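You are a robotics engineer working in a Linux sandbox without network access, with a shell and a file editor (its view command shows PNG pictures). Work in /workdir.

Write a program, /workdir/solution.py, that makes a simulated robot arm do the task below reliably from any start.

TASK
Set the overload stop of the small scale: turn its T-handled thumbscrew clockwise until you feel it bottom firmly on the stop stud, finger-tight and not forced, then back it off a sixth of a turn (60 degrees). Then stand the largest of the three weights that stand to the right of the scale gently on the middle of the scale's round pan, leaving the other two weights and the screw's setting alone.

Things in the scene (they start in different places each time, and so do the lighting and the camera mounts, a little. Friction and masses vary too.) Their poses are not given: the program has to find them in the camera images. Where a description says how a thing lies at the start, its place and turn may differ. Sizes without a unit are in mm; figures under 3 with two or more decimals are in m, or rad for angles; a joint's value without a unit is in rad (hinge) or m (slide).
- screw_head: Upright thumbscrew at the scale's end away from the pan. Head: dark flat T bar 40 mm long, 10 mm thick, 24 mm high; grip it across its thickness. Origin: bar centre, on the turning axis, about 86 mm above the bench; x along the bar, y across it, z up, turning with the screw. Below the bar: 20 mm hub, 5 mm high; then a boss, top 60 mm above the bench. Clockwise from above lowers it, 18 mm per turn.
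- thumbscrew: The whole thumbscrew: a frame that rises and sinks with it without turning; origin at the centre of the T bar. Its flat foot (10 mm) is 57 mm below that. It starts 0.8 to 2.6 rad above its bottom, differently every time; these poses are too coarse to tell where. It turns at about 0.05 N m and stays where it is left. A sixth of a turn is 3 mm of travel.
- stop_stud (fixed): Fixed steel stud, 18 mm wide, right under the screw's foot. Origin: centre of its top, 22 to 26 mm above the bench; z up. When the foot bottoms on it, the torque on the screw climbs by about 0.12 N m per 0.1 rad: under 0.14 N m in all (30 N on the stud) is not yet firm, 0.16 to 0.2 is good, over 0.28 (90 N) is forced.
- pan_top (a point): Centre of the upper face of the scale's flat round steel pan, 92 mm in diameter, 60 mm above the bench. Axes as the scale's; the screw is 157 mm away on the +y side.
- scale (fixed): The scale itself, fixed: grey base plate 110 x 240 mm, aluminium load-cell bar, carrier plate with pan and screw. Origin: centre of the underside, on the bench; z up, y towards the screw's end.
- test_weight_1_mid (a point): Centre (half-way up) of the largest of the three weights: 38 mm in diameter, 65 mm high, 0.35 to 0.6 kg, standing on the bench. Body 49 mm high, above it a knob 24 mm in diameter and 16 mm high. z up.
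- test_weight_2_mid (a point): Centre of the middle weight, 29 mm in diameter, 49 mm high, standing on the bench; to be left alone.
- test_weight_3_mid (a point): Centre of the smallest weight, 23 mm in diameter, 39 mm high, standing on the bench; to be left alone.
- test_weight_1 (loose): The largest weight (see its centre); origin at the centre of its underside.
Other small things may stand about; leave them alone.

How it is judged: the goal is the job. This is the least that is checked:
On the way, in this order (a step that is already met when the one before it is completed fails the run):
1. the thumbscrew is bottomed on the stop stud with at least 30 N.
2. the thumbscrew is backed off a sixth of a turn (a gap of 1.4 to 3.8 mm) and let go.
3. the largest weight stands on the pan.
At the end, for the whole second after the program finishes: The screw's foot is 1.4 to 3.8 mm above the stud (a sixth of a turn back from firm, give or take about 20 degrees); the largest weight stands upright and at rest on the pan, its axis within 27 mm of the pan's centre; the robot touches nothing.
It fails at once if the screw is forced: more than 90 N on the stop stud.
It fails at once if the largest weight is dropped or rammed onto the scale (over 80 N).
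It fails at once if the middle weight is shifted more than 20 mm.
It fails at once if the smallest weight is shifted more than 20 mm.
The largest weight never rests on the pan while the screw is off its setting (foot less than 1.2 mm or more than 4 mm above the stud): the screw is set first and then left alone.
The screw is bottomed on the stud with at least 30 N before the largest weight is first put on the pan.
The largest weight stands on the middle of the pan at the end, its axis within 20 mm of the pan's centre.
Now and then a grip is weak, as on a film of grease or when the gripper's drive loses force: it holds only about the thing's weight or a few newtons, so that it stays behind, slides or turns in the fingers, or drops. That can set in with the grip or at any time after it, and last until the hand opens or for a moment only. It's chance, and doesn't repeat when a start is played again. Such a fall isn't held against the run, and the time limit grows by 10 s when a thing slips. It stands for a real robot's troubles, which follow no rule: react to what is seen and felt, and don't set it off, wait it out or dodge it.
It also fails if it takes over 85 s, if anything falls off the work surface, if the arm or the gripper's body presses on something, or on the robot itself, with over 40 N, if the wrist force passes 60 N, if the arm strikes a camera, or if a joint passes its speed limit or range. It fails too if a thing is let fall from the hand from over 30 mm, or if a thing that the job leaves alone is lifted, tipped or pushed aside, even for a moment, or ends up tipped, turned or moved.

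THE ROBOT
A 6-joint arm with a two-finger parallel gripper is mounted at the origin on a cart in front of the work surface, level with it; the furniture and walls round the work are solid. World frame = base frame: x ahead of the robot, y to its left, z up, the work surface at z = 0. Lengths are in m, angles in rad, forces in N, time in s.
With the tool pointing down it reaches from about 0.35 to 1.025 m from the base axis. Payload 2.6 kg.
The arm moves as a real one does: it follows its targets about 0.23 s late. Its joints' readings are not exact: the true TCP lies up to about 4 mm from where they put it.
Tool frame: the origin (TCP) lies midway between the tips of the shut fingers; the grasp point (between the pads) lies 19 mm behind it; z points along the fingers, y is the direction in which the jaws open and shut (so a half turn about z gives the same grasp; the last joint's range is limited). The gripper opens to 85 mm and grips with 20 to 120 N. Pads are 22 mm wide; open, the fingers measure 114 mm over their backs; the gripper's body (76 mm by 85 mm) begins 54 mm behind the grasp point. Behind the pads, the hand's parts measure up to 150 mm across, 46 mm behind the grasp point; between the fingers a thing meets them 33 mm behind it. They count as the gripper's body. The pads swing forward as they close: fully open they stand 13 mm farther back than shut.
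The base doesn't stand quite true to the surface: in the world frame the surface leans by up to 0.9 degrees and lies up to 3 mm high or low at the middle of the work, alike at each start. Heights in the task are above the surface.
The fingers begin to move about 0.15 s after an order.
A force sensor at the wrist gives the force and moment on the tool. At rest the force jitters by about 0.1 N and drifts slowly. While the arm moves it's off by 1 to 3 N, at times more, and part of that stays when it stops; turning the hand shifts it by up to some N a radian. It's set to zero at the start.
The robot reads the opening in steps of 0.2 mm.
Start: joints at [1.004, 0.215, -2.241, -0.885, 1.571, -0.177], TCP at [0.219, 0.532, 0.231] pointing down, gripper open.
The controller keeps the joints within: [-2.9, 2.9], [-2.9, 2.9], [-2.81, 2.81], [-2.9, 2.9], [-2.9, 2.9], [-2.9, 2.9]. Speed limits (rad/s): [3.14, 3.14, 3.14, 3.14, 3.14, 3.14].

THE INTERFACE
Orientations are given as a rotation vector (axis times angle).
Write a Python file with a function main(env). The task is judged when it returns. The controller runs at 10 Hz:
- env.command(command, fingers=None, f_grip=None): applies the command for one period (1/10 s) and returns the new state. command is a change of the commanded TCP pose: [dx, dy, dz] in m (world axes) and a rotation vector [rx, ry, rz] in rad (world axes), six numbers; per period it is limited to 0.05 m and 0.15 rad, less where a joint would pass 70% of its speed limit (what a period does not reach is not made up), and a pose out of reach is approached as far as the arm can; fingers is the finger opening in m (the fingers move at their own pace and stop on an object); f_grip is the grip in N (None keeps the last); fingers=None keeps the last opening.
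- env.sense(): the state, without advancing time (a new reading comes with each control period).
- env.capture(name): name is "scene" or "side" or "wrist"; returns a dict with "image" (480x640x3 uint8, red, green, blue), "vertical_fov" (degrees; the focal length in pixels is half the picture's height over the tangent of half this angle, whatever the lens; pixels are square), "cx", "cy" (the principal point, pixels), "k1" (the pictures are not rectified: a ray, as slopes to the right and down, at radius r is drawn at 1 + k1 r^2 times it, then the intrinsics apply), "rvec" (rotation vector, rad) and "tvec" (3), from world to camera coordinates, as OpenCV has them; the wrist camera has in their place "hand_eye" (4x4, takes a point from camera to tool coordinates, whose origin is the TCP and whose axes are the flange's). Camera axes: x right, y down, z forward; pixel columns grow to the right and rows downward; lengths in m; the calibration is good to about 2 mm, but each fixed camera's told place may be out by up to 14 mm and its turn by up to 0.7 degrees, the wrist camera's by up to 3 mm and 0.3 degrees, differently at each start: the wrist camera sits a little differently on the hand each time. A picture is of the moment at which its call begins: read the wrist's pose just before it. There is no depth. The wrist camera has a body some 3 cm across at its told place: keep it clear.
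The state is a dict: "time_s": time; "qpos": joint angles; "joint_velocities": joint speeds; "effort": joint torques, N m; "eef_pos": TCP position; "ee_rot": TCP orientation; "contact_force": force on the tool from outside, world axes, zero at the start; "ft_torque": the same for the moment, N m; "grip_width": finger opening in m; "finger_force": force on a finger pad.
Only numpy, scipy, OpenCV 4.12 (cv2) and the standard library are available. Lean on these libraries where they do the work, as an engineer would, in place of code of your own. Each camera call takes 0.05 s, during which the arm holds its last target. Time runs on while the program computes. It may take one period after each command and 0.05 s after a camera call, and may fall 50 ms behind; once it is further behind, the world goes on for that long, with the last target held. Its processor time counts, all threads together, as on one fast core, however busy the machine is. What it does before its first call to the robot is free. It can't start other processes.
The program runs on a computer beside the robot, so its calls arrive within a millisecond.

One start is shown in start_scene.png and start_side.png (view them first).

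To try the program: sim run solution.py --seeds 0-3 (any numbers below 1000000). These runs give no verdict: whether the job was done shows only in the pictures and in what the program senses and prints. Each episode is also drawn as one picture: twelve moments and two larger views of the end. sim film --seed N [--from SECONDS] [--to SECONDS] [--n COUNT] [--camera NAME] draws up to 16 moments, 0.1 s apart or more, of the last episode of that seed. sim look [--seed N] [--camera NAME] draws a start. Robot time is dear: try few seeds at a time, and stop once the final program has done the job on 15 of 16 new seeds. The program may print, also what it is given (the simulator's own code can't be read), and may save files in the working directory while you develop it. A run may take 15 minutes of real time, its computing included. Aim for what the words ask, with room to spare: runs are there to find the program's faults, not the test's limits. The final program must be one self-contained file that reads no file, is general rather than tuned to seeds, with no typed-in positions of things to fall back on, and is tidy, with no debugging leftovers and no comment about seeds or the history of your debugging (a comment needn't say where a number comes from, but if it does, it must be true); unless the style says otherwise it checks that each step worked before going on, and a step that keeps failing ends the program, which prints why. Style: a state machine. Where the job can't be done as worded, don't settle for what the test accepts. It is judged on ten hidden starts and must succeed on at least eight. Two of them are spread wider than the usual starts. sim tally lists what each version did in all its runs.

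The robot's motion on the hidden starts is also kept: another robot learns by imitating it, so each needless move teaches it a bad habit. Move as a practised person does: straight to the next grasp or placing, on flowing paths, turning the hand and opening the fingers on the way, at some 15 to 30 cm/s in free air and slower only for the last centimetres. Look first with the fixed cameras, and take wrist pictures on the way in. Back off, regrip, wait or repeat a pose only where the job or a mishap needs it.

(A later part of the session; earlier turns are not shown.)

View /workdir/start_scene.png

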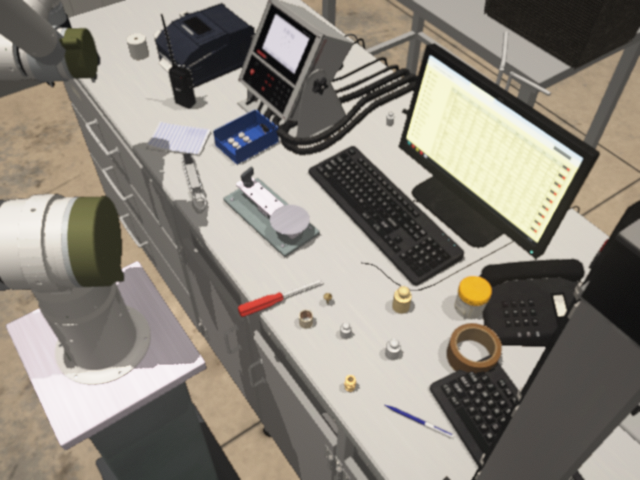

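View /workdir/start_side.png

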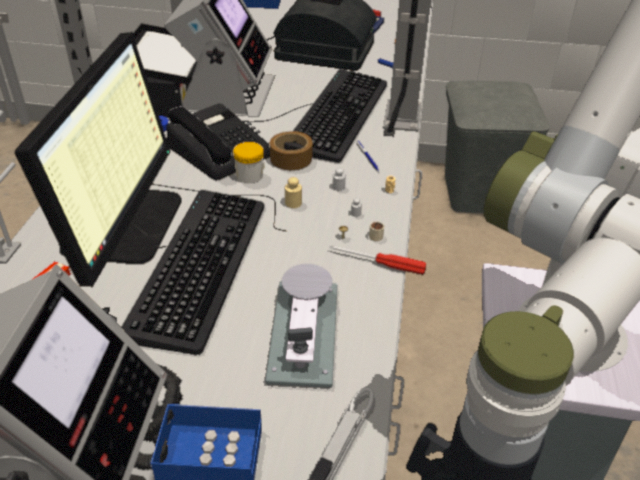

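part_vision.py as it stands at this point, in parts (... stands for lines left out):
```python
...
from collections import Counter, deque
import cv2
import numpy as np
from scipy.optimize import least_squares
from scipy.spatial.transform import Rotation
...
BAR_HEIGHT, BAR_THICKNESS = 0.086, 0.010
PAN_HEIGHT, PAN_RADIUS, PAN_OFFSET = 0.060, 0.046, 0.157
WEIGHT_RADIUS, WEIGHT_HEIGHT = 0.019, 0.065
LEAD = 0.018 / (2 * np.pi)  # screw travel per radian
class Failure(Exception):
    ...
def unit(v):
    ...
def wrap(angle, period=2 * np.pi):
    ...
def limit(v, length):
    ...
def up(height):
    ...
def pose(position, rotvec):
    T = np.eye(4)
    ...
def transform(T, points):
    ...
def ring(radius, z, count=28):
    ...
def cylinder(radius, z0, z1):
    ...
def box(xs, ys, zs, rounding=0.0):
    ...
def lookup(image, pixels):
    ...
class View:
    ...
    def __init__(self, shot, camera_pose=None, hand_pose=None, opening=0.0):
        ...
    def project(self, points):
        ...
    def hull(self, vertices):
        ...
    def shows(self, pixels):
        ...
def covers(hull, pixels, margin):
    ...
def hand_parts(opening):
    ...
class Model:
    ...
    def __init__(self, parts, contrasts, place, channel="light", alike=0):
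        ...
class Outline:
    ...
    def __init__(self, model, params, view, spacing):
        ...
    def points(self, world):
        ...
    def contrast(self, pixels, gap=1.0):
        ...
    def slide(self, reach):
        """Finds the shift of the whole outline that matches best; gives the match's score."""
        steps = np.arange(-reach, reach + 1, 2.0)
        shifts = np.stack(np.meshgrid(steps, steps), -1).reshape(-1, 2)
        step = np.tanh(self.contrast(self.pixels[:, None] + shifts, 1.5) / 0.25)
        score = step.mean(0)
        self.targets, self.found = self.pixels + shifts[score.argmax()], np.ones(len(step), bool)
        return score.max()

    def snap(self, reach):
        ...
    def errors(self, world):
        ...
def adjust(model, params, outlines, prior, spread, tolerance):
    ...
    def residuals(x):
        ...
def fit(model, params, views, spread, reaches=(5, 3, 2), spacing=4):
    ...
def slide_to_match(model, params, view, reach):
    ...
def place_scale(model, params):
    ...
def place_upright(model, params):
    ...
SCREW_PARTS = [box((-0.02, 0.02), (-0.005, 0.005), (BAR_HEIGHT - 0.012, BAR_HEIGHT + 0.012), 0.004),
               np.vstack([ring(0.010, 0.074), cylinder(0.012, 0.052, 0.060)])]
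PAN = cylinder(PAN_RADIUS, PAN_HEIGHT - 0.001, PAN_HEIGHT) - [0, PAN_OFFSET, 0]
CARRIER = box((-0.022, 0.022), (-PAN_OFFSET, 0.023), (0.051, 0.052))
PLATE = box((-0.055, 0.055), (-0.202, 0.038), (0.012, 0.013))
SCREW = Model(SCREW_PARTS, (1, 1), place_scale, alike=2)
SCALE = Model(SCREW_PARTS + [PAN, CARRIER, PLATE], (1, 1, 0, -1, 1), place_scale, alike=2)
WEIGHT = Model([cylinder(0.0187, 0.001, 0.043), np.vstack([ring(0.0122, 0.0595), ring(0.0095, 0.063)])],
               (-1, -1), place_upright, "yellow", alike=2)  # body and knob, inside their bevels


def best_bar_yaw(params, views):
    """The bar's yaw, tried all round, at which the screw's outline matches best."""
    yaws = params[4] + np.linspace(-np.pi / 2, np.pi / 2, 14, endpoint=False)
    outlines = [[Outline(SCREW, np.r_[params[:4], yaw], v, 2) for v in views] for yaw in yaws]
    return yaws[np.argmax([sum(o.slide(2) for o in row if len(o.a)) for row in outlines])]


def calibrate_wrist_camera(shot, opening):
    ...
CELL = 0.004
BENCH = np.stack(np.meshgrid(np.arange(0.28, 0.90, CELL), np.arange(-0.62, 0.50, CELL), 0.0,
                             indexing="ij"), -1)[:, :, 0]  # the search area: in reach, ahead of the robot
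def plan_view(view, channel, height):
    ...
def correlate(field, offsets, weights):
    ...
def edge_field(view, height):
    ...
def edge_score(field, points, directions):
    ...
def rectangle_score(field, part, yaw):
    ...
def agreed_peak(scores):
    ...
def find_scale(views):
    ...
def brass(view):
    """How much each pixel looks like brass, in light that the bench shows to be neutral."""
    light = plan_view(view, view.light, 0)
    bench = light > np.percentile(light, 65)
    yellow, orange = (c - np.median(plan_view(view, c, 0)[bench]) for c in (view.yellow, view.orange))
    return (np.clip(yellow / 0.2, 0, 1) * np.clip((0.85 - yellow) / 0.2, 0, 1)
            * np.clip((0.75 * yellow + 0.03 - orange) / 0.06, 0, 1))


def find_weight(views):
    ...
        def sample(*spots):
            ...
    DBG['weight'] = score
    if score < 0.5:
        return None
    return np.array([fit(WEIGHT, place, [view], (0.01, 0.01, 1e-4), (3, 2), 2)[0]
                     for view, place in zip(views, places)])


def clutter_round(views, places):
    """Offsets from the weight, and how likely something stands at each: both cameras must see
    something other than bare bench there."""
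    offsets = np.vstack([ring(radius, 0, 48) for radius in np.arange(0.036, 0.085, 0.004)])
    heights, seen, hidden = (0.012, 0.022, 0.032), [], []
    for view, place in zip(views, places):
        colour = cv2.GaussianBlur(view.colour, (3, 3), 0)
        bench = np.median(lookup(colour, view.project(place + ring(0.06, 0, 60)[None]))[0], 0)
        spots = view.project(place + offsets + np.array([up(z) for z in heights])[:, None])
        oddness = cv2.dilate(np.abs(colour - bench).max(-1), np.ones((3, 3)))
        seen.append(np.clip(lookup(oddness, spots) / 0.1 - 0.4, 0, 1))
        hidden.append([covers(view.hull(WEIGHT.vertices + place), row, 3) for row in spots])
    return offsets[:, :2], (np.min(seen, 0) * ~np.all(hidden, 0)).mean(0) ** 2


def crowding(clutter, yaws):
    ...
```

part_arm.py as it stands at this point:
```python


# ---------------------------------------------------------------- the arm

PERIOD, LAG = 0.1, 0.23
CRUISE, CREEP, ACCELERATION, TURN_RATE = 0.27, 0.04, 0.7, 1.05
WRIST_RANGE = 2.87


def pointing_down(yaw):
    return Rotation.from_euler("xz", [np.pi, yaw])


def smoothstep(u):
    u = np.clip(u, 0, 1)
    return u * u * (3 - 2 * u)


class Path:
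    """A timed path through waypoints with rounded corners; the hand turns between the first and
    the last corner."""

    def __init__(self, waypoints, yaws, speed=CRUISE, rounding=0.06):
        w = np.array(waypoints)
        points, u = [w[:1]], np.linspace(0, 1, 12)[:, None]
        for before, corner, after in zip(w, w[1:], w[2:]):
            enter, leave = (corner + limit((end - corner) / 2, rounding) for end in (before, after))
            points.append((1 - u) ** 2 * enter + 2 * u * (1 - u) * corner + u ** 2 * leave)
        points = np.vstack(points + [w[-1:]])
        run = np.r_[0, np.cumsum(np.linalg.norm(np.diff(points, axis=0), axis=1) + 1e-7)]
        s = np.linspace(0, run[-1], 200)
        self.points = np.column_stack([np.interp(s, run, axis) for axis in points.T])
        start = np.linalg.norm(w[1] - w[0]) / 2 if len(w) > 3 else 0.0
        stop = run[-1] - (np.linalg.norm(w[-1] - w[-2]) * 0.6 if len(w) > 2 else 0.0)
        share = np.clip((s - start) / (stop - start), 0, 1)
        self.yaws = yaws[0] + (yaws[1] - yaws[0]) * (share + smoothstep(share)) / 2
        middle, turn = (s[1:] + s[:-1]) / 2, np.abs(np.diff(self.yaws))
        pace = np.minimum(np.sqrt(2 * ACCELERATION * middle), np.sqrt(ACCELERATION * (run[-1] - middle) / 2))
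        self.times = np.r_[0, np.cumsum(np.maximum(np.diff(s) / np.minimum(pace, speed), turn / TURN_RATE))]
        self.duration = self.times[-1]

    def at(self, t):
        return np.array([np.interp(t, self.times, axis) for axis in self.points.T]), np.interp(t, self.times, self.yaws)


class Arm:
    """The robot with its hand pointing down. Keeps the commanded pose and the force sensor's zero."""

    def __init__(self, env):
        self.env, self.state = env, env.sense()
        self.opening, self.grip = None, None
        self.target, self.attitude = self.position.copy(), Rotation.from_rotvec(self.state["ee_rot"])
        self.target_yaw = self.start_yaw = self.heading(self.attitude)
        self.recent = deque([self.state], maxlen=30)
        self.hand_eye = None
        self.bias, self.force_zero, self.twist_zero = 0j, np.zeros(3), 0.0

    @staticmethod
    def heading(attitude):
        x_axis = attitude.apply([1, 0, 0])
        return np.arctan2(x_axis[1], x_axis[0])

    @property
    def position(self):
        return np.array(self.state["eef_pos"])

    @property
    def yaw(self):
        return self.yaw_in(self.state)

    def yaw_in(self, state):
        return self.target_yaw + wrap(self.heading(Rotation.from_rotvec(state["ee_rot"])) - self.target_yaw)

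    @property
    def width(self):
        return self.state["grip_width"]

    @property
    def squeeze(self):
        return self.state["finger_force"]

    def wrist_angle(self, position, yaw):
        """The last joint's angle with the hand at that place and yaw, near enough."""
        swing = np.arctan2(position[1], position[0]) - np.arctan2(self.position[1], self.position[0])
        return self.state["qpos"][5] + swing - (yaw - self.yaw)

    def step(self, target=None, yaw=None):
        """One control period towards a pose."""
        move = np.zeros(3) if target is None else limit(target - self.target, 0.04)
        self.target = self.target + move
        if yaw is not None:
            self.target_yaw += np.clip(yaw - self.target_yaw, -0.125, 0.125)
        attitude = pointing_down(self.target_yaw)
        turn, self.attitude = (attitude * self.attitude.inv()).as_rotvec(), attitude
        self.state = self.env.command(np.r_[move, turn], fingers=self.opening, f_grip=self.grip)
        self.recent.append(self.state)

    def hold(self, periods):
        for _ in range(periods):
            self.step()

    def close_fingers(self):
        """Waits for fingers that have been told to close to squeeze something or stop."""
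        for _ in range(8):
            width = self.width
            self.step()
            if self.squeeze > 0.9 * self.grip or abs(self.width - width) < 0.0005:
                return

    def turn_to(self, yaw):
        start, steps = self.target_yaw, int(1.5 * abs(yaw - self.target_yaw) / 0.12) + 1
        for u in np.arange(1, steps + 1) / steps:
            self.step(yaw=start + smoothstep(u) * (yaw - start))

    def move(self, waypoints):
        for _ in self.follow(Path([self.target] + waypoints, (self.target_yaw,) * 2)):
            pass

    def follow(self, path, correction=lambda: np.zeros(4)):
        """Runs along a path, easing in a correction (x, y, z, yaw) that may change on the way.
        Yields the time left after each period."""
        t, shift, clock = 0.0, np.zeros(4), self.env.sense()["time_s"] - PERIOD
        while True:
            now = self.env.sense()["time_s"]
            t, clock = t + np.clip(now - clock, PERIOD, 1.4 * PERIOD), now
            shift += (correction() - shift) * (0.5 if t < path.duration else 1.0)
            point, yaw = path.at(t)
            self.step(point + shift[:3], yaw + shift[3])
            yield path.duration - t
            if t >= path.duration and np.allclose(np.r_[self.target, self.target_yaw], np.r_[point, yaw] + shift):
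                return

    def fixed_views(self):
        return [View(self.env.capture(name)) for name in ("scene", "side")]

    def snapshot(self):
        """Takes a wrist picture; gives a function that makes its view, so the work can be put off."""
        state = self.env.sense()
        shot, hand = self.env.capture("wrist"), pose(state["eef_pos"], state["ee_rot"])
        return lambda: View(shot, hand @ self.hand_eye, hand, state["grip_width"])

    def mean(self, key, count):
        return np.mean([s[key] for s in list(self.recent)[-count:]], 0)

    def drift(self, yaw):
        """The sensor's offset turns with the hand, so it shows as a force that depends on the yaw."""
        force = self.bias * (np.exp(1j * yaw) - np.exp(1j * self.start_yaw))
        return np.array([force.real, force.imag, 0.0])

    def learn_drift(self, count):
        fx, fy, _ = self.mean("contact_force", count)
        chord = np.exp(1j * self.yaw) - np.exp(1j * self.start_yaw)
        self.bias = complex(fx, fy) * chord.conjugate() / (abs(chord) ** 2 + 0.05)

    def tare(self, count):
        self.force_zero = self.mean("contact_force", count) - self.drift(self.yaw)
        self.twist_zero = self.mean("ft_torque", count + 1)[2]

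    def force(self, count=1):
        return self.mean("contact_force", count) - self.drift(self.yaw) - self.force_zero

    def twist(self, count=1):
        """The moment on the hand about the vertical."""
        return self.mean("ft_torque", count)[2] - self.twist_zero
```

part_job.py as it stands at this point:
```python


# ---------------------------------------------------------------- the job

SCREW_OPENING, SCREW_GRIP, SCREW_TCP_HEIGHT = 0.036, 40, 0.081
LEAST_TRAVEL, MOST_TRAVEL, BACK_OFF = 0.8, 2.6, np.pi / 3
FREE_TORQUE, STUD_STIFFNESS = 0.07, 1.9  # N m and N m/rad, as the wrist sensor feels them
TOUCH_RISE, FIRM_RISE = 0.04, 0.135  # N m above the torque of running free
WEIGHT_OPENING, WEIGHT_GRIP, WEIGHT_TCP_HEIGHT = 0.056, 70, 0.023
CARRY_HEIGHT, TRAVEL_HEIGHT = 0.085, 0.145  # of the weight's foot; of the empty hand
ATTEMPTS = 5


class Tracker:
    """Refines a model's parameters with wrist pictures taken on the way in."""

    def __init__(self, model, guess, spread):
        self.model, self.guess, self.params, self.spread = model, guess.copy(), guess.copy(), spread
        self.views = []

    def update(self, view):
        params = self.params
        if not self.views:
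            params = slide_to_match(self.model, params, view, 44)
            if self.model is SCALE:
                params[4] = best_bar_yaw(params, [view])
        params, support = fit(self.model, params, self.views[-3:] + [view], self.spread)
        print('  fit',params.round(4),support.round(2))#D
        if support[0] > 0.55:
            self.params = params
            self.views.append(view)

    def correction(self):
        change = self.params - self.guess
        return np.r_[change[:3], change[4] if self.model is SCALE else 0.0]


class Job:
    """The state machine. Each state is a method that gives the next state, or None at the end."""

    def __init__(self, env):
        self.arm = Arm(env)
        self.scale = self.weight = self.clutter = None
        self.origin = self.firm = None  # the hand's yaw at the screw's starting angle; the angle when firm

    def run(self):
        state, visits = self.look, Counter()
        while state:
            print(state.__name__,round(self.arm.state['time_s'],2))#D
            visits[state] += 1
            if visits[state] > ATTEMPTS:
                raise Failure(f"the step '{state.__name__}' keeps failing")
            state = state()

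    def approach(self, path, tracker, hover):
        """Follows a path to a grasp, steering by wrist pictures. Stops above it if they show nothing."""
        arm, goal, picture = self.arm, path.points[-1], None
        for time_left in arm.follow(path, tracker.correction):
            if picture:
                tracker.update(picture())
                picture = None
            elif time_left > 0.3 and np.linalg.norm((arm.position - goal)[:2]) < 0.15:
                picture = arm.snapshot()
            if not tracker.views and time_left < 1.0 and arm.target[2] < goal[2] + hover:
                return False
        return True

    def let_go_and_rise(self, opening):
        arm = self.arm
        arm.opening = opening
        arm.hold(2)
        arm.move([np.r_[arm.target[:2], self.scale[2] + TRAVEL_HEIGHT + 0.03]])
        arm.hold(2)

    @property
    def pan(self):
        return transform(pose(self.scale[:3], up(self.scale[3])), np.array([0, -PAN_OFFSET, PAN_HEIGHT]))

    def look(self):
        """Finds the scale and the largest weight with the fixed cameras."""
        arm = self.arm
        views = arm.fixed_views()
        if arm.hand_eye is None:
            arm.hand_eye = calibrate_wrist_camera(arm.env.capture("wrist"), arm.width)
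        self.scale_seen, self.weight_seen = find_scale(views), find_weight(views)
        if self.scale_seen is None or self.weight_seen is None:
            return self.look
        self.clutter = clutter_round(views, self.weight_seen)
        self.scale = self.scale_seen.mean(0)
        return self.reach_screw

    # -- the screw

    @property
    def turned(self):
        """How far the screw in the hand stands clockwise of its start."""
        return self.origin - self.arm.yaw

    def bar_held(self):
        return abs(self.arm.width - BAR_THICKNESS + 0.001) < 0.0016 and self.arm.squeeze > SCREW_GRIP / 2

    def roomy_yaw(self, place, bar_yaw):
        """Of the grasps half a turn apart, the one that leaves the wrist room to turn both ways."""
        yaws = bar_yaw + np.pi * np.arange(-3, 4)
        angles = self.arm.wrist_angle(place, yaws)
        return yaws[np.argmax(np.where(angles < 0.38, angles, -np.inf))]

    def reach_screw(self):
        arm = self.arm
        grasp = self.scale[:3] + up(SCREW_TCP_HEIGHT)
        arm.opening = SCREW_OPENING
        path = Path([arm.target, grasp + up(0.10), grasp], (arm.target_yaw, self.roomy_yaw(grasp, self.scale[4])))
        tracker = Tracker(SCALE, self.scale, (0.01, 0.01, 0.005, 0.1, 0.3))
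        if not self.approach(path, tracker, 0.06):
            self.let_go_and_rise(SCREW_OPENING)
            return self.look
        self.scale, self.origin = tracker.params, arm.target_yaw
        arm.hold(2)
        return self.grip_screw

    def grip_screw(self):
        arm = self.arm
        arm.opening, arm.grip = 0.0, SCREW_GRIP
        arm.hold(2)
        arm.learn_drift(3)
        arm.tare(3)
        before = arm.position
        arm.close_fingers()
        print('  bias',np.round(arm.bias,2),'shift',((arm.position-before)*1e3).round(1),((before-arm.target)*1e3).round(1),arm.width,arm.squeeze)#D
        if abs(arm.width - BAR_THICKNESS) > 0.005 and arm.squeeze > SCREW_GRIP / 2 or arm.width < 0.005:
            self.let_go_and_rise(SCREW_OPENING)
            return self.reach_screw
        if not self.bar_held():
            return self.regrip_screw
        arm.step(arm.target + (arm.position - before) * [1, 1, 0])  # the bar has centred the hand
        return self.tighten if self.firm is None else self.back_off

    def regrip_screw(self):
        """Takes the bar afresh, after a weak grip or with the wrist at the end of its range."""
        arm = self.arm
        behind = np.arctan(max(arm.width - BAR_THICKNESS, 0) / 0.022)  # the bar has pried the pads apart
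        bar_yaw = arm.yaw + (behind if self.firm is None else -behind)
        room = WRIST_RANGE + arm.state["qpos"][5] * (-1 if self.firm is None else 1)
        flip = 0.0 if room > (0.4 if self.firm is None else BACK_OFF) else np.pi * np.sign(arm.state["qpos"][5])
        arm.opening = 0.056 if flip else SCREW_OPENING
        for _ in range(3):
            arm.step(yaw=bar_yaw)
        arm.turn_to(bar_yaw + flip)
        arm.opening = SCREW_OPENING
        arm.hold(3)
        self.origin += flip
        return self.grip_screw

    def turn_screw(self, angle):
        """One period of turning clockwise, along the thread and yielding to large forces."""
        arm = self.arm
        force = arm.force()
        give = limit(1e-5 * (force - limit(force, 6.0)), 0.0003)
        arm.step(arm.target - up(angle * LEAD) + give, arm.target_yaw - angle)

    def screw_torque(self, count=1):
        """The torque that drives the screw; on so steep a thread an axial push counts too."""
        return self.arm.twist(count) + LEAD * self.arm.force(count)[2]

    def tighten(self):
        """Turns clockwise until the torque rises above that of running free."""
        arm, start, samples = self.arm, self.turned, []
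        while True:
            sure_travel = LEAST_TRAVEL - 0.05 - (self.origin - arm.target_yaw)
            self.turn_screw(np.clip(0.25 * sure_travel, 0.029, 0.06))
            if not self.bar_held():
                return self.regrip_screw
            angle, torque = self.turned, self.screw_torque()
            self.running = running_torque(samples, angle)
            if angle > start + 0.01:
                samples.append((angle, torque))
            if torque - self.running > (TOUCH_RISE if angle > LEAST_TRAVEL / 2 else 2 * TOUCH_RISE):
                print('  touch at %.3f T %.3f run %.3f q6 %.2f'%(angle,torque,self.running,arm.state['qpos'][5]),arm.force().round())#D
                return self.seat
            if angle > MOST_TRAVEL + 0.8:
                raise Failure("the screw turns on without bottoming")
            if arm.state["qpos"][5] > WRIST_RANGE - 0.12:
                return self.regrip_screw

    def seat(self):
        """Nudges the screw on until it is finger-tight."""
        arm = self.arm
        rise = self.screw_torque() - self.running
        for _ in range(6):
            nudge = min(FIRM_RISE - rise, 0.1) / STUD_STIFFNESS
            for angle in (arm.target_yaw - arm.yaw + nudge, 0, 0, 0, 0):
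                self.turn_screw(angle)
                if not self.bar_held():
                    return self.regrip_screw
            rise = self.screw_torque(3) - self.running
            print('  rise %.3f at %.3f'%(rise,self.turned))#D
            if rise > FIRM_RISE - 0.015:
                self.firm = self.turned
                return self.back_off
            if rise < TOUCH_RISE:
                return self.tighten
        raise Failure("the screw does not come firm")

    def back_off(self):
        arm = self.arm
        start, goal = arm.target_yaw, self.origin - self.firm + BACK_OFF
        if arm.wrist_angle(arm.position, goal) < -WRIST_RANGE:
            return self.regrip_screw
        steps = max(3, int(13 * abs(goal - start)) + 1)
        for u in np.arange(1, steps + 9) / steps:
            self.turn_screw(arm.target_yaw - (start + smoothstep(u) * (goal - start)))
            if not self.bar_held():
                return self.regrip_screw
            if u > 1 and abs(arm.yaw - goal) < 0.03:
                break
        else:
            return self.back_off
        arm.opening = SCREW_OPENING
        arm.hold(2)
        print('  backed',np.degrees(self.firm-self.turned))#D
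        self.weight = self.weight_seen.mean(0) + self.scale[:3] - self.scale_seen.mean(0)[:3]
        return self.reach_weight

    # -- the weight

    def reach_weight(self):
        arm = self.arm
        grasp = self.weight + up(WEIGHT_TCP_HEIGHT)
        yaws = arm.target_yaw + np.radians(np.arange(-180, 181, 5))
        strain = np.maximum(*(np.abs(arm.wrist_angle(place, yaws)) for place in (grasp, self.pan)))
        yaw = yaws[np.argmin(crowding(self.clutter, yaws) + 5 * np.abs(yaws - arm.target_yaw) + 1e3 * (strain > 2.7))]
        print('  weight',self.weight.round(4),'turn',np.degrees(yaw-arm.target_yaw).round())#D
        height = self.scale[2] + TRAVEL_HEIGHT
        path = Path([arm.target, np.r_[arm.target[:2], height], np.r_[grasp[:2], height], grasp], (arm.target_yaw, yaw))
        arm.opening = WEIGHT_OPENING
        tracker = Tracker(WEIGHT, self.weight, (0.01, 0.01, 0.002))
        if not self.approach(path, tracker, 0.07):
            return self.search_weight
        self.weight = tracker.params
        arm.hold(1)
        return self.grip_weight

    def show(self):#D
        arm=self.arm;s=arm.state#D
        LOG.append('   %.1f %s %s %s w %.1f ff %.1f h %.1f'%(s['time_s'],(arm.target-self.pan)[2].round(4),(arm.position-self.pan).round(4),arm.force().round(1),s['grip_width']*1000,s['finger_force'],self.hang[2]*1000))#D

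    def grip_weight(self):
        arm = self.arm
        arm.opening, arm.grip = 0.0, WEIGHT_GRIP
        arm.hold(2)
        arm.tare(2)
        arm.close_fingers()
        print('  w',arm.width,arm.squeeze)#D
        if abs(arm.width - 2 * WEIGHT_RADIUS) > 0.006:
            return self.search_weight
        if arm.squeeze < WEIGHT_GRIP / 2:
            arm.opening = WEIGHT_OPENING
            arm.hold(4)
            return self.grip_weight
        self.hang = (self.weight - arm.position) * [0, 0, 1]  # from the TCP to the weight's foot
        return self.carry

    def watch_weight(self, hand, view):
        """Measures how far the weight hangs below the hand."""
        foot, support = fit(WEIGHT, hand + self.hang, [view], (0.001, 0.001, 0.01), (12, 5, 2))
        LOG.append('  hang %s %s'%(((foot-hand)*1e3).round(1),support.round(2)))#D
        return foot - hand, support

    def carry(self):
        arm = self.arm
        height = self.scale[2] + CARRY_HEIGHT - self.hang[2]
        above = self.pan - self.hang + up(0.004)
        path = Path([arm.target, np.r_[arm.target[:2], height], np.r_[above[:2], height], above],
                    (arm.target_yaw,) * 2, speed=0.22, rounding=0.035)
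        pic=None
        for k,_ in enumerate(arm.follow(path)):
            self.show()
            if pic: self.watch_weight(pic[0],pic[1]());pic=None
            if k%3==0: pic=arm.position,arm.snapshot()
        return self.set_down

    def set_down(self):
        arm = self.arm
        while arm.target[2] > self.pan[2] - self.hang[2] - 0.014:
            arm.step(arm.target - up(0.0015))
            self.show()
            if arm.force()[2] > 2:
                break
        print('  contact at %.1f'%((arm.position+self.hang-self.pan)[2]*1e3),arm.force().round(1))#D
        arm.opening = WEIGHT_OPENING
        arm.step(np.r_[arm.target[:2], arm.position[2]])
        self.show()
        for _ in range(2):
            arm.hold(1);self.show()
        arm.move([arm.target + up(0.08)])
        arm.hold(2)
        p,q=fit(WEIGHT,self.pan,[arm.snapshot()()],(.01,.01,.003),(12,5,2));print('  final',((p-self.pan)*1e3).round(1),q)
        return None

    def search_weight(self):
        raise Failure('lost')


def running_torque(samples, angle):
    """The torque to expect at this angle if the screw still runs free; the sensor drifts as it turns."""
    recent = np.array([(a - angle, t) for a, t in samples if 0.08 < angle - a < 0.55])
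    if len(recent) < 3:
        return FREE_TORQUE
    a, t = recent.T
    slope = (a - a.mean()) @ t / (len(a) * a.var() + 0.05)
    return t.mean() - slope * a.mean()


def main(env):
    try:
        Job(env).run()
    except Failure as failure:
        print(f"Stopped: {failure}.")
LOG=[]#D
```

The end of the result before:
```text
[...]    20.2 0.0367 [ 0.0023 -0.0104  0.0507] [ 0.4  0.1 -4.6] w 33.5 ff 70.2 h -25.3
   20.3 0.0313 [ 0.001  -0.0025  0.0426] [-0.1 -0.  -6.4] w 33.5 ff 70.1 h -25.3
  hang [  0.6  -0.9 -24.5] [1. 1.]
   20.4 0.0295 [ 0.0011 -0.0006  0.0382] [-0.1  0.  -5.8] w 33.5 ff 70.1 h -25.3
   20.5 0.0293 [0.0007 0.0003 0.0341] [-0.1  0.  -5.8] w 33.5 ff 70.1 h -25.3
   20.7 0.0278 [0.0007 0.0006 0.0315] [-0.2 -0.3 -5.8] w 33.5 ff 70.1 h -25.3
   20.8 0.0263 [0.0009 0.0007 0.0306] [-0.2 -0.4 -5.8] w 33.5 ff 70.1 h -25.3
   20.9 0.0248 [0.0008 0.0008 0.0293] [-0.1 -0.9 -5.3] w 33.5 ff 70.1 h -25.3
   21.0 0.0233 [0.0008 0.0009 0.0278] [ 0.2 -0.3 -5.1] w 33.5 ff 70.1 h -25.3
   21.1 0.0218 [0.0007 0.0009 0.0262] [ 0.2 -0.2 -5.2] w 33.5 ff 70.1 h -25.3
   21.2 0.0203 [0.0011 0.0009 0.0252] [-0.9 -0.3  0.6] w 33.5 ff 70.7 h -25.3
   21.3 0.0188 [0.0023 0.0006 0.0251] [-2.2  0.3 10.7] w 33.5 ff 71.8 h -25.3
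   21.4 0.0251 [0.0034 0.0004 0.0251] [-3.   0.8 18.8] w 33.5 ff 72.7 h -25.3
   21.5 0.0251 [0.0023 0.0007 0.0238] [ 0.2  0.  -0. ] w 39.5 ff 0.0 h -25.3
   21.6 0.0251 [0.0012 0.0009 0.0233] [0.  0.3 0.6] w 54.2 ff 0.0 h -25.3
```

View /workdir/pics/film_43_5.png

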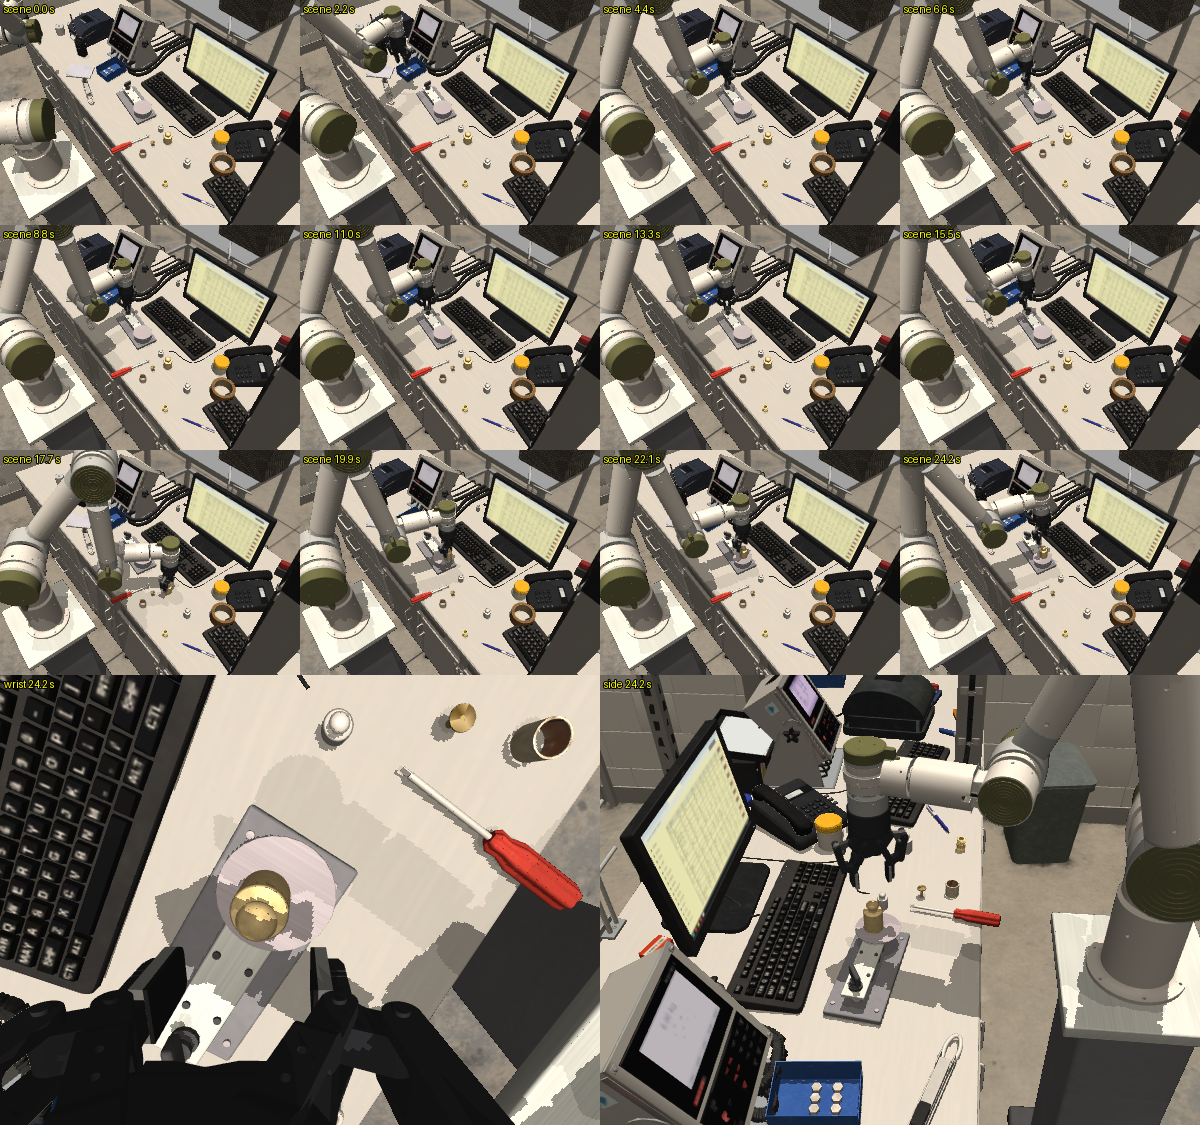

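```bash
cd /workdir; python3 - <<'E'
def rep(a,b):
    global s
    assert a in s,a
    s=s.replace(a,b)
def between(a,b,new):
    global s
    i=s.index(a);j=s.index(b,i);s=s[:i]+new+s[j:]
# ---------------- vision
s=open('part_vision.py').read()
between("WEIGHT = Model(","def best_bar_yaw",'''WEIGHT_PARTS = [cylinder(0.0187, 0.001, 0.043),  # body and knob, inside their bevels
                np.vstack([ring(0.0122, 0.0595), ring(0.0095, 0.063)])]
TOPPLE = pose([0.020, 0, WEIGHT_RADIUS], [0, -np.pi / 2, 0])  # onto its side, knob towards -x
WEIGHT = Model(WEIGHT_PARTS, (-1, -1), place_upright, "yellow", alike=2)
TOPPLED_WEIGHT = Model([transform(TOPPLE, part) for part in WEIGHT_PARTS], (-1, -1), place_upright, "yellow", alike=2)


''')
rep('''    light = plan_view(view, view.light, 0)
    bench = light > np.percentile(light, 65)
    yellow, orange = (c - np.median(plan_view(view, c, 0)[bench]) for c in (view.yellow, view.orange))
''','''    spots = view.project(BENCH[::3, ::3].reshape(-1, 3))
    spots = spots[None, view.shows(spots)]
    light = lookup(view.light, spots)
    bench = light > np.percentile(light, 65)
    yellow, orange = (c - np.median(lookup(c, spots)[bench]) for c in (view.yellow, view.orange))
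''')
rep('''def clutter_round(''','''def find_brass(views, near):
    """The middle of the largest brass thing, however it lies, that two of the views show; or None."""
    heights = (WEIGHT_RADIUS + 0.005, PAN_HEIGHT + WEIGHT_RADIUS + 0.005)
    likeness = [brass(view) for view in views]
    scores = []
    for height in heights:
        plans = [plan_view(view, np.pad(image[1:-1, 1:-1], 1), height) for view, image in zip(views, likeness)]
        ranked = np.sort([cv2.blur(plan, (9, 9)) for plan in plans], 0)
        scores.append(np.average(ranked, 0, (1, 2, 2)) - 0.3 * np.linalg.norm((BENCH - near)[..., :2], axis=-1))
    level, i, j = np.unravel_index(np.argmax(scores), np.shape(scores))
    DBG['brass']=np.max(scores)
    return BENCH[i, j] + up(heights[level]) if np.max(scores) > 0.4 else None


def weight_pose(view, place):
    """Whether the weight near a place stands or lies: the better model, its parameters and support."""
    guesses = [(WEIGHT, place)] + [(TOPPLED_WEIGHT, np.r_[place, yaw]) for yaw in np.radians(np.arange(0, 360, 20))]
    guesses.sort(key=lambda guess: -Outline(*guess, view, 6).slide(24))
    results = []
    for model, params in guesses[:5]:
        params = slide_to_match(model, params, view, 24)
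        results.append((model, *fit(model, params, [view], (0.01, 0.01, 0.002, 0.3)[:len(params)], spacing=2)))
    return max(results, key=lambda result: result[2] @ (0.8, 0.2))


def clutter_round(''')
rep('''        """Finds the shift of the whole outline that matches best; gives the match's score."""
''','''        """Finds the shift of the whole outline that matches best; gives the match's score."""
        if not len(self.pixels):
            return 0.0
''')
rep("for o in row if len(o.a))","for o in row)")
open('part_vision.py','w').write(s)
# ---------------- arm
s=open('part_arm.py').read()
between("def pointing_down","def smoothstep",'''def attitude_of(yaw, lean):
    """The hand pointing down, leant about the axis of its jaws, then turned about the vertical."""
    return Rotation.from_euler("xyz", [np.pi, lean, yaw])


''')
rep('''hand turns between the first and
    the last corner."""''','''hand turns from one (yaw, lean) to
    another on the way, but not at the start of a first rise or at the end of the last descent."""''')
rep("waypoints, yaws, speed","waypoints, angles, speed")
rep("self.yaws = yaws[0] + (yaws[1] - yaws[0]) * (share + smoothstep(share)) / 2","self.angles = angles[0] + np.outer((share + smoothstep(share)) / 2, np.subtract(angles[1], angles[0]))")
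rep("np.abs(np.diff(self.yaws))","np.linalg.norm(np.diff(self.angles, axis=0), axis=1)")
rep("        return np.array([np.interp(t, self.times, axis) for axis in self.points.T]), np.interp(t, self.times, self.yaws)",'''        """x, y, z, yaw and lean at a time."""
        return np.array([np.interp(t, self.times, column) for column in np.hstack([self.points, self.angles]).T])''')
rep("The robot with its hand pointing down. Keeps the commanded pose and the force sensor's zero.","The robot: keeps the commanded pose and the force sensor's zero.")
rep("        self.recent = deque","        self.target_lean = 0.0\n        self.recent = deque")
between("    @property\n    def yaw(","    @property\n    def width",'''    @property
    def yaw(self):
        return self.target_yaw + wrap(self.heading(Rotation.from_rotvec(self.state["ee_rot"])) - self.target_yaw)

''')
between("    def step(","        turn, self.attitude",'''    def step(self, target=None, yaw=None, lean=None):
        """One control period towards a pose."""
        move = np.zeros(3) if target is None else limit(target - self.target, 0.04)
        self.target = self.target + move
        turn = limit(np.array([0.0 if yaw is None else yaw - self.target_yaw,
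                               0.0 if lean is None else lean - self.target_lean]), 0.125)
        self.target_yaw, self.target_lean = self.target_yaw + turn[0], self.target_lean + turn[1]
        attitude = attitude_of(self.target_yaw, self.target_lean)
''')
between("    def move(","    def follow(",'''    def path(self, waypoints, yaw=None, lean=None, **shape):
        now = (self.target_yaw, self.target_lean)
        return Path([self.target] + waypoints,
                    (now, (now[0] if yaw is None else yaw, now[1] if lean is None else lean)), **shape)

    def move(self, waypoints, yaw=None, lean=None):
        for _ in self.follow(self.path(waypoints, yaw, lean)):
            pass

''')
between("            point, yaw = path.at(t)","    def fixed_views",'''            goal = path.at(t) + np.r_[shift, 0.0]
            self.step(goal[:3], *goal[3:])
            yield path.duration - t
            if t >= path.duration and np.allclose(np.r_[self.target, self.target_yaw, self.target_lean], goal):
                return

''')
rep("CRUISE, CREEP, ACCELERATION, TURN_RATE = 0.27, 0.04, 0.7, 1.05","CRUISE, ACCELERATION, TURN_RATE = 0.27, 0.7, 1.05")
rep("PERIOD, LAG = 0.1, 0.23","PERIOD = 0.1")
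open('part_arm.py','w').write(s)
# ---------------- job
s=open('part_job.py').read()
rep("path = Path([arm.target, grasp + up(0.10), grasp], (arm.target_yaw, self.roomy_yaw(grasp, self.scale[4])))","path = arm.path([grasp + up(0.10), grasp], self.roomy_yaw(grasp, self.scale[4]))")
rep("        before = arm.position\n","        self.torques = []\n        before = arm.position#D\n")
rep("arm.step(arm.target + (arm.position - before) * [1, 1, 0])","arm.step(np.r_[arm.position[:2], arm.target[2]])")
rep("arm, start, samples = self.arm, self.turned, []","arm, start = self.arm, self.turned")
rep("running_torque(samples, angle)\n            if","running_torque(self.torques, angle)\n            if")
rep("samples.append((angle","self.torques.append((angle")
rep("0.029, 0.06","0.026, 0.06")
between("    def seat(","    def back_off",'''    def seat(self):
        """Nudges the screw on until it is finger-tight. The hand never eases back meanwhile, for
        the friction would then reverse and hide the load."""
        arm = self.arm
        rise, least = self.screw_torque() - self.running, 0.027  # the turning hand needs this angle to stop
        for _ in range(4):
            nudge = max(min(FIRM_RISE - rise, 0.1) / STUD_STIFFNESS, least)
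            felt = []
            for angle in (arm.target_yaw - arm.yaw + nudge, 0, 0, 0, 0):
                self.turn_screw(angle)
                if not self.bar_held():
                    return self.regrip_screw
                felt.append(self.screw_torque(2) - self.running)
            rise, least = max(felt[1:]), 0.012
            print('  rise %.3f at %.3f'%(rise,self.turned),np.round(felt,3))#D
            if rise > FIRM_RISE - 0.01:
                self.firm = self.turned
                return self.back_off
            if rise < TOUCH_RISE:
                return self.tighten
        raise Failure("the screw does not come firm")

''')
rep('''        self.weight = self.weight_seen.mean(0) + self.scale[:3] - self.scale_seen.mean(0)[:3]
''','''        self.camera_errors = self.scale_seen[:, :3] - self.scale[:3]
        self.weight = (self.weight_seen - self.camera_errors).mean(0)
''')
rep('''    def let_go_and_rise(self, opening):
        arm = self.arm
        arm.opening = opening
        arm.hold(2)
        arm.move([np.r_[arm.target[:2], self.scale[2] + TRAVEL_HEIGHT + 0.03]])
        arm.hold(2)
''','''    def overhead(self, place, height=TRAVEL_HEIGHT):
        return np.r_[place[:2], self.scale[2] + height]

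    def let_go_and_rise(self, opening):
        arm = self.arm
        arm.opening = opening
        arm.hold(2)
        arm.move([self.overhead(arm.target, TRAVEL_HEIGHT + 0.02)])
        if arm.target_lean:
            arm.move([arm.target + up(0.01)], lean=0.0)
        arm.hold(1)
''')
between("        height = self.scale[2] + TRAVEL_HEIGHT\n","        arm.opening = WEIGHT_OPENING","        path = arm.path([self.overhead(arm.target), self.overhead(grasp), grasp], yaw)\n")
between("    def grip_weight","def running_torque",'''    def grip_weight(self):
        arm = self.arm
        arm.opening, arm.grip = 0.0, WEIGHT_GRIP
        arm.hold(2)
        arm.tare(2)
        arm.close_fingers()
        print('  w',arm.width,arm.squeeze)#D
        if not 0.028 < arm.width < 0.044:
            return self.search_weight
        if arm.squeeze < WEIGHT_GRIP / 2:
            arm.opening = WEIGHT_OPENING
            arm.hold(4)
            return self.grip_weight
        self.hang = (self.weight - arm.position) * [0, 0, 1]  # from the TCP to the weight's foot
        return self.right_weight if arm.target_lean else self.carry

    def carry(self):
        """Lifts the weight over to the pan, watching it in the fingers."""
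        arm, grasped, slipping, picture = self.arm, self.hang.copy(), False, None
        above = self.pan - grasped + up(0.004)
        height = max(CARRY_HEIGHT, self.weight[2] - self.scale[2] + 0.015) - grasped[2]
        path = arm.path([self.overhead(arm.target, height), self.overhead(above, height), above],
                        speed=0.22, rounding=0.035)

        def make_room():
            return np.r_[0, 0, grasped[2] - self.hang[2] + SLIP_MARGIN * slipping, 0]
        for count, _ in enumerate(arm.follow(path, make_room)):
            self.show()#D
            if arm.width < EMPTY_WIDTH:
                return self.search_weight
            if picture:
                self.watch_weight(*picture)
            if arm.width < 0.028:  # only the knob is left in the fingers
                self.hang[2] = min(self.hang[2], 0.008 - WEIGHT_HEIGHT)
            slipping |= self.hang[2] < grasped[2] - 0.004 or arm.squeeze < WEIGHT_GRIP / 2
            if slipping and np.linalg.norm((arm.position - self.weight)[:2]) < 0.02:
                return self.put_back
            picture = (arm.position, arm.snapshot()) if count % 4 == 2 else None
        return self.set_down

    def watch_weight(self, hand, picture):
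        """Measures how far the weight has slid down in the fingers."""
        view = picture()
        fits = [fit(WEIGHT, hand + self.hang - up(slide), [view], (0.0005, 0.0005, 0.01), (6, 2), 6)
                for slide in (0.0, 0.012, 0.024)]
        foot, support = max(fits, key=lambda result: result[1].sum())
        LOG.append('  hang %s %s'%(((foot-hand)*1e3).round(1),support.round(2)))#D
        if support[0] > 0.5 and foot[2] - hand[2] < self.hang[2] - 0.0025:
            self.hang[2] = foot[2] - hand[2]

    def lower_onto(self, surface):
        """Creeps down until the surface is felt to take the weight, then stops pressing."""
        arm = self.arm
        hanging = arm.force(3)[2]
        while arm.target[2] > surface[2] + 0.012 and arm.width > EMPTY_WIDTH:
            high = arm.position[2] + self.hang[2] - surface[2] > 0.008
            arm.step(arm.target - up(0.0025 if high else 0.0012))
            self.show()#D
            if arm.force()[2] > max(hanging + 2.5, -1.0):
                break
        print('  contact at %.1f'%((arm.position+self.hang-surface)[2]*1e3),arm.force().round(1),hanging.round(1))#D
        arm.opening = WEIGHT_OPENING
        arm.step(np.r_[arm.target[:2], arm.position[2]])

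    def put_back(self):
        """Stands a slipping weight where it came from, to take it afresh."""
        arm = self.arm
        above = self.weight + up(WEIGHT_HEIGHT - 0.005)
        for _ in arm.follow(arm.path([above], speed=0.12)):
            if arm.width < EMPTY_WIDTH or arm.force()[2] > 10:
                return self.search_weight
        self.lower_onto(self.weight)
        return self.search_weight

    def set_down(self):
        self.lower_onto(self.pan)
        return self.check

    def check(self):
        """Lets go, and sees from above that the weight stands in the middle of the pan."""
        self.let_go_and_rise(WEIGHT_OPENING)
        view = self.arm.snapshot()()
        foot, support = fit(WEIGHT, slide_to_match(WEIGHT, self.pan, view, 24), [view], (0.01, 0.01, 0.002))
        print('  final',((foot-self.pan)*1e3).round(1),support.round(2))#D
        return None if support[0] > 0.7 and np.linalg.norm(foot - self.pan) < CENTRED else self.search_weight

    # -- a weight that has got away

    def surface_under(self, middle):
        """The point of the pan, base plate or bench that carries a weight with its middle there."""
        x, y, _ = transform(np.linalg.inv(pose(self.scale[:3], up(self.scale[3]))), middle)
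        if np.hypot(x, y + PAN_OFFSET) < PAN_RADIUS and middle[2] > PAN_HEIGHT:
            return self.overhead(middle, PAN_HEIGHT)
        on_plate = abs(x) < PLATE[:, 0].max() and PLATE[:, 1].min() < y < PLATE[:, 1].max()
        return self.overhead(middle, PLATE[:, 2].max() if on_plate else 0.0)

    def search_weight(self):
        arm = self.arm
        self.let_go_and_rise(WEIGHT_OPENING)
        views = arm.fixed_views()
        for view, error in zip(views, self.camera_errors):
            view.to_camera = view.to_camera @ pose(error, up(0))
        middle = find_brass(views + [arm.snapshot()()], arm.position)
        print('  brass',middle,DBG['brass'])#D
        if middle is None:
            arm.move([arm.target - 0.08 * unit(arm.target * [1, 1, 0]) + up(0.06)])  # the hand may hide it
            return self.search_weight
        if np.linalg.norm((middle - arm.position)[:2]) > 0.04:
            arm.move([self.overhead(middle, TRAVEL_HEIGHT + 0.02)])
            arm.hold(2)
        model, params, support = weight_pose(arm.snapshot()(), self.surface_under(middle))
        print('  pose',model is WEIGHT,params.round(4),support.round(2))#D
        if support[0] < 0.6:
            return self.search_weight
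        self.weight = params[:3]
        if model is TOPPLED_WEIGHT:
            self.toppled_yaw = params[3]
            return self.reach_toppled
        if np.linalg.norm(self.weight - self.pan) < CENTRED:
            return None
        self.clutter = clutter_round(views, [self.weight] * 2)
        return self.reach_weight

    def reach_toppled(self):
        """Comes at a lying weight leaning over its knob, so that leaning the other way stands it up."""
        arm = self.arm
        grasp = self.weight + up(TOPPLED_TCP_HEIGHT)
        yaw = self.toppled_yaw + arm.wrist_angle(grasp, self.toppled_yaw) - wrap(arm.wrist_angle(grasp, self.toppled_yaw))
        angle = arm.wrist_angle(grasp, yaw)
        yaw += angle - np.clip(angle, -WRIST_RANGE, WRIST_RANGE)
        arm.move([grasp + up(0.10), grasp + up(0.03)], yaw, -np.pi / 4)
        arm.tare(1)
        for _ in arm.follow(arm.path([grasp], speed=0.025)):
            if arm.force()[2] > 12:
                return self.search_weight
        arm.hold(1)
        return self.grip_weight

    def right_weight(self):
        """Turns the weight upright on the way to the pan, the hand ending clear of the screw."""
        arm = self.arm
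        foot = transform(pose(self.weight, up(self.toppled_yaw)), TOPPLE[:3, 3])
        in_hand = attitude_of(arm.target_yaw, arm.target_lean).inv().apply(foot - arm.position)
        yaw = self.scale[3] - np.radians(110)
        self.hang = attitude_of(yaw, np.pi / 4).apply(in_hand)
        above = self.pan - self.hang + up(0.008)
        for _ in arm.follow(arm.path([self.overhead(arm.target), self.overhead(above), above], yaw, np.pi / 4)):
            if arm.width < EMPTY_WIDTH:
                return self.search_weight
        arm.hold(2)
        arm.tare(2)
        return self.set_down


''')
rep("ATTEMPTS = 5","TOPPLED_TCP_HEIGHT, EMPTY_WIDTH, SLIP_MARGIN, CENTRED = 0.012, 0.012, 0.012, 0.014\nATTEMPTS = 5")
open('part_job.py','w').write(s)
E
cat > fault.py <<'E'

import json
_F=json.load(open('/workdir/fault.json'))
_cmd=_Env.command
def command(s,c,fingers=None,f_grip=None):
    # emulated mishap: fingers eased open for a few periods, some periods after a grip of given force
    if not hasattr(s,'n'): s.n=0
    if s.n or (f_grip==_F['grip'] and s.e.sense()['finger_force']>20): s.n+=1
    if _F['at']<=s.n<_F['at']+_F['len']: fingers=_F['w']
    return _cmd(s,c,fingers,f_grip)
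_Env.command=command
E
cat part_vision.py part_arm.py part_job.py dev_tail.py > dev.py; sim run dev.py --seeds 5 | grep -v "fit \["
cat dev.py fault.py > devf.py; echo '{"grip":70,"at":12,"len":3,"w":0.044}' > fault.json; sim run devf.py --seeds 9-11 | grep -v "fit \["
```

```text
seed 5: ran (22.32 s, 0.28 s of it while the program computed)
  peaks (forces smoothed over 0.04 s; joint_speed as a share of its limit): {'wrist_N': 16.92, 'joint_speed': 0.34}
  printed:
    look 0.0
    reach_screw 0.0
    grip_screw 3.77
      bias (2.83+1.94j) shift [ 0.1 -1.4 -0. ] [0.9 1.2 1.7] 0.008892 44.1763973236084
    tighten 4.28
      touch at 2.033 T -0.064 run -0.124 q6 2.03 [-10.  -4.   4.]
    seat 10.97
      rise 0.150 at 2.071 [0.087 0.132 0.146 0.145 0.15 ]
    back_off 11.47
      backed 59.50187509571606
    reach_weight 13.28
      weight [ 0.5079 -0.207   0.0024] turn -10.0
    grip_weight 16.23
      w 0.033516000000000004 70.50627954304218
    carry 16.62
    set_down 18.73
      contact at -0.1 [-2.3  0.6  9.1] -5.6
    check 19.57
      final [3.2 0.5 0.1] [1.  0.5]
    /workdir/data/run_1799218309817821791.pkl
seed 5 drawn, picture: /workdir/pics/film_44_5.png
1 run
seed 9: ran (51.52 s, 0.27 s of it while the program computed)
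  peaks (forces smoothed over 0.04 s; joint_speed as a share of its limit): {'wrist_N': 18.81, 'joint_speed': 0.7}
  printed:
    look 0.0
    reach_screw 0.0
    grip_screw 3.57
      bias (0.68-3.09j) shift [ 0.1 -0.4 -0.1] [0.9 1.1 1.7] 0.008892 44.2738276720047
    tighten 4.07
      touch at 1.464 T 0.218 run 0.148 q6 1.24 [-11. -13.   7.]
    seat 8.57
      rise 0.147 at 1.499 [0.093 0.134 0.143 0.144 0.147]
    back_off 9.07
      backed 59.45860235501633
    reach_weight 10.87
      weight [ 0.4901 -0.233   0.0023] turn 0.0
    grip_weight 14.02
      w 0.034371 69.78782419580966
    carry 14.42
    search_weight 16.32
      brass [ 0.452 -0.076  0.024] 0.9496395621241852
      pose False [ 0.4552 -0.0769  0.0051 -0.1026] [0.92 0.58]
    reach_toppled 18.97
    grip_weight 22.02
      w 0.0 0.0
    search_weight 22.72
      brass [ 0.452 -0.076  0.024] 0.9812238239308805
      pose False [ 0.4555 -0.0773  0.0038 -0.1017] [0.96 0.79]
    reach_toppled 25.42
    grip_weight 28.62
      w 0.0 0.0
    search_weight 29.32
      brass [ 0.452 -0.076  0.024] 0.9773279087112228
      pose False [ 0.4559 -0.0773  0.0034 -0.1015] [1.   0.96]
    reach_toppled 32.77
    grip_weight 35.82
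      w 0.0 0.0
    search_weight 36.52
      brass [ 0.452 -0.076  0.024] 0.9768049549636613
      pose False [ 0.4562 -0.0772  0.0032 -0.1004] [1. 1.]
    reach_toppled 39.97
    grip_weight 43.02
      w 0.0 0.0
    search_weight 43.72
      brass [ 0.452 -0.076  0.024] 0.9758847060928029
      pose False [ 0.4565 -0.077   0.0031 -0.1008] [1. 1.]
    reach_toppled 47.17
    grip_weight 50.22
    Stopped: the step 'grip_weight' keeps failing.
    /workdir/data/run_1799218390004554458.pkl
seed 10: ran (53.02 s, 0.27 s of it while the program computed)
  peaks (forces smoothed over 0.04 s; joint_speed as a share of its limit): {'wrist_N': 15.25, 'joint_speed': 0.7}
  printed:
    look 0.0
    reach_screw 0.0
    grip_screw 3.67
      bias (-0.07+2.24j) shift [-0.2 -2.1 -0.2] [1.  1.3 1.9] 0.008892 44.760348200798035
    tighten 4.17
      touch at 1.540 T 0.035 run -0.054 q6 1.75 [-11.  -5.   4.]
    seat 8.97
      rise 0.153 at 1.569 [0.109 0.144 0.153 0.147 0.147]
    back_off 9.47
      backed 59.43781321876232
    reach_weight 11.27
      weight [ 0.5249 -0.2943  0.0025] turn 0.0
    grip_weight 14.52
      w 0.033516000000000004 70.2227774891071
    carry 14.92
    search_weight 16.92
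      brass [ 0.452 -0.104  0.024] 0.92504141895726
      pose False [ 0.4614 -0.1069  0.0058  6.0882] [0.86 0.6 ]
    reach_toppled 19.37
    grip_weight 22.52
      w 0.0 0.0
    search_weight 23.22
      brass [ 0.452 -0.104  0.024] 0.9401485890322072
      pose False [ 0.4621 -0.1065  0.0035  6.0889] [0.94 0.78]
    reach_toppled 26.77
    grip_weight 29.82
      w 0.0 0.0
    search_weight 30.52
      brass [ 0.452 -0.104  0.024] 0.9354922373575363
      pose False [ 0.4621 -0.1063  0.003   6.0896] [0.96 0.88]
    reach_toppled 34.07
    grip_weight 37.12
      w 0.0 0.0
    search_weight 37.82
      brass [ 0.452 -0.104  0.024] 0.9342697122817762
      pose False [ 0.4622 -0.1062  0.0027  6.0879] [0.98 1.  ]
    reach_toppled 41.37
    grip_weight 44.42
      w 0.0 0.0
    search_weight 45.12
      brass [ 0.452 -0.104  0.024] 0.9341186256450862
      pose False [ 0.4625 -0.106   0.0027  6.0867] [1. 1.]
    reach_toppled 48.67
    grip_weight 51.72
    Stopped: the step 'grip_weight' keeps failing.
    /workdir/data/run_1799218365650143657.pkl
seed 11: ran (56.21 s, 0.26 s of it while the program computed)
  peaks (forces smoothed over 0.04 s; joint_speed as a share of its limit): {'wrist_N': 29.65, 'joint_speed': 0.56}
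  printed:
    look 0.0
    reach_screw 0.0
    grip_screw 3.66
      bias (-2.21-0.49j) shift [-1.  -1.8 -0.5] [1.1 1.  1.9] 0.008892 44.07801568508148
    tighten 4.16
      touch at 2.061 T 0.193 run 0.096 q6 -0.45 [-5. -3.  4.]
    seat 10.96
      rise 0.176 at 2.091 [0.123 0.153 0.172 0.176 0.16 ]
    back_off 11.46
      backed 59.55497003923229
    reach_weight 13.26
      weight [ 0.4021 -0.3071  0.0004] turn -30.0
    grip_weight 16.71
      w 0.034713 70.05700291832909
    carry 17.11
    search_weight 19.01
      brass [ 0.372 -0.072  0.024] 0.9635535687786281
      pose False [ 0.3752 -0.0778  0.0067  4.8712] [0.9  0.54]
    reach_toppled 21.46
    grip_weight 26.11
      w 0.0 0.0
    search_weight 26.81
      brass [ 0.372 -0.08   0.024] 0.9678079923133617
      pose False [ 0.3726 -0.0841  0.0056  4.8736] [0.89 0.56]
    reach_toppled 30.26
    grip_weight 33.31
      w 0.0 0.0
    search_weight 34.01
      brass [ 0.372 -0.08   0.024] 0.9656287644724314
      pose False [ 0.3725 -0.0841  0.0055  4.8742] [0.89 0.53]
    reach_toppled 37.46
    grip_weight 40.51
      w 0.0 0.0
    search_weight 41.21
      brass [ 0.372 -0.08   0.024] 0.9658191310743843
      pose False [ 0.3726 -0.0841  0.0056  4.8747] [0.89 0.53]
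    reach_toppled 44.66
    grip_weight 47.71
      w 0.0 0.0
    search_weight 48.41
      brass [ 0.372 -0.08   0.024] 0.9650877248364618
      pose False [ 0.3726 -0.0841  0.0056  4.8747] [0.89 0.53]
    reach_toppled 51.86
    grip_weight 54.91
    Stopped: the step 'grip_weight' keeps failing.
    /workdir/data/run_1799218384304256094.pkl
seed 9 drawn, picture: /workdir/pics/film_47_9.png
seed 10 drawn, picture: /workdir/pics/film_47_10.png
seed 11 drawn, picture: /workdir/pics/film_47_11.png
3 run
```

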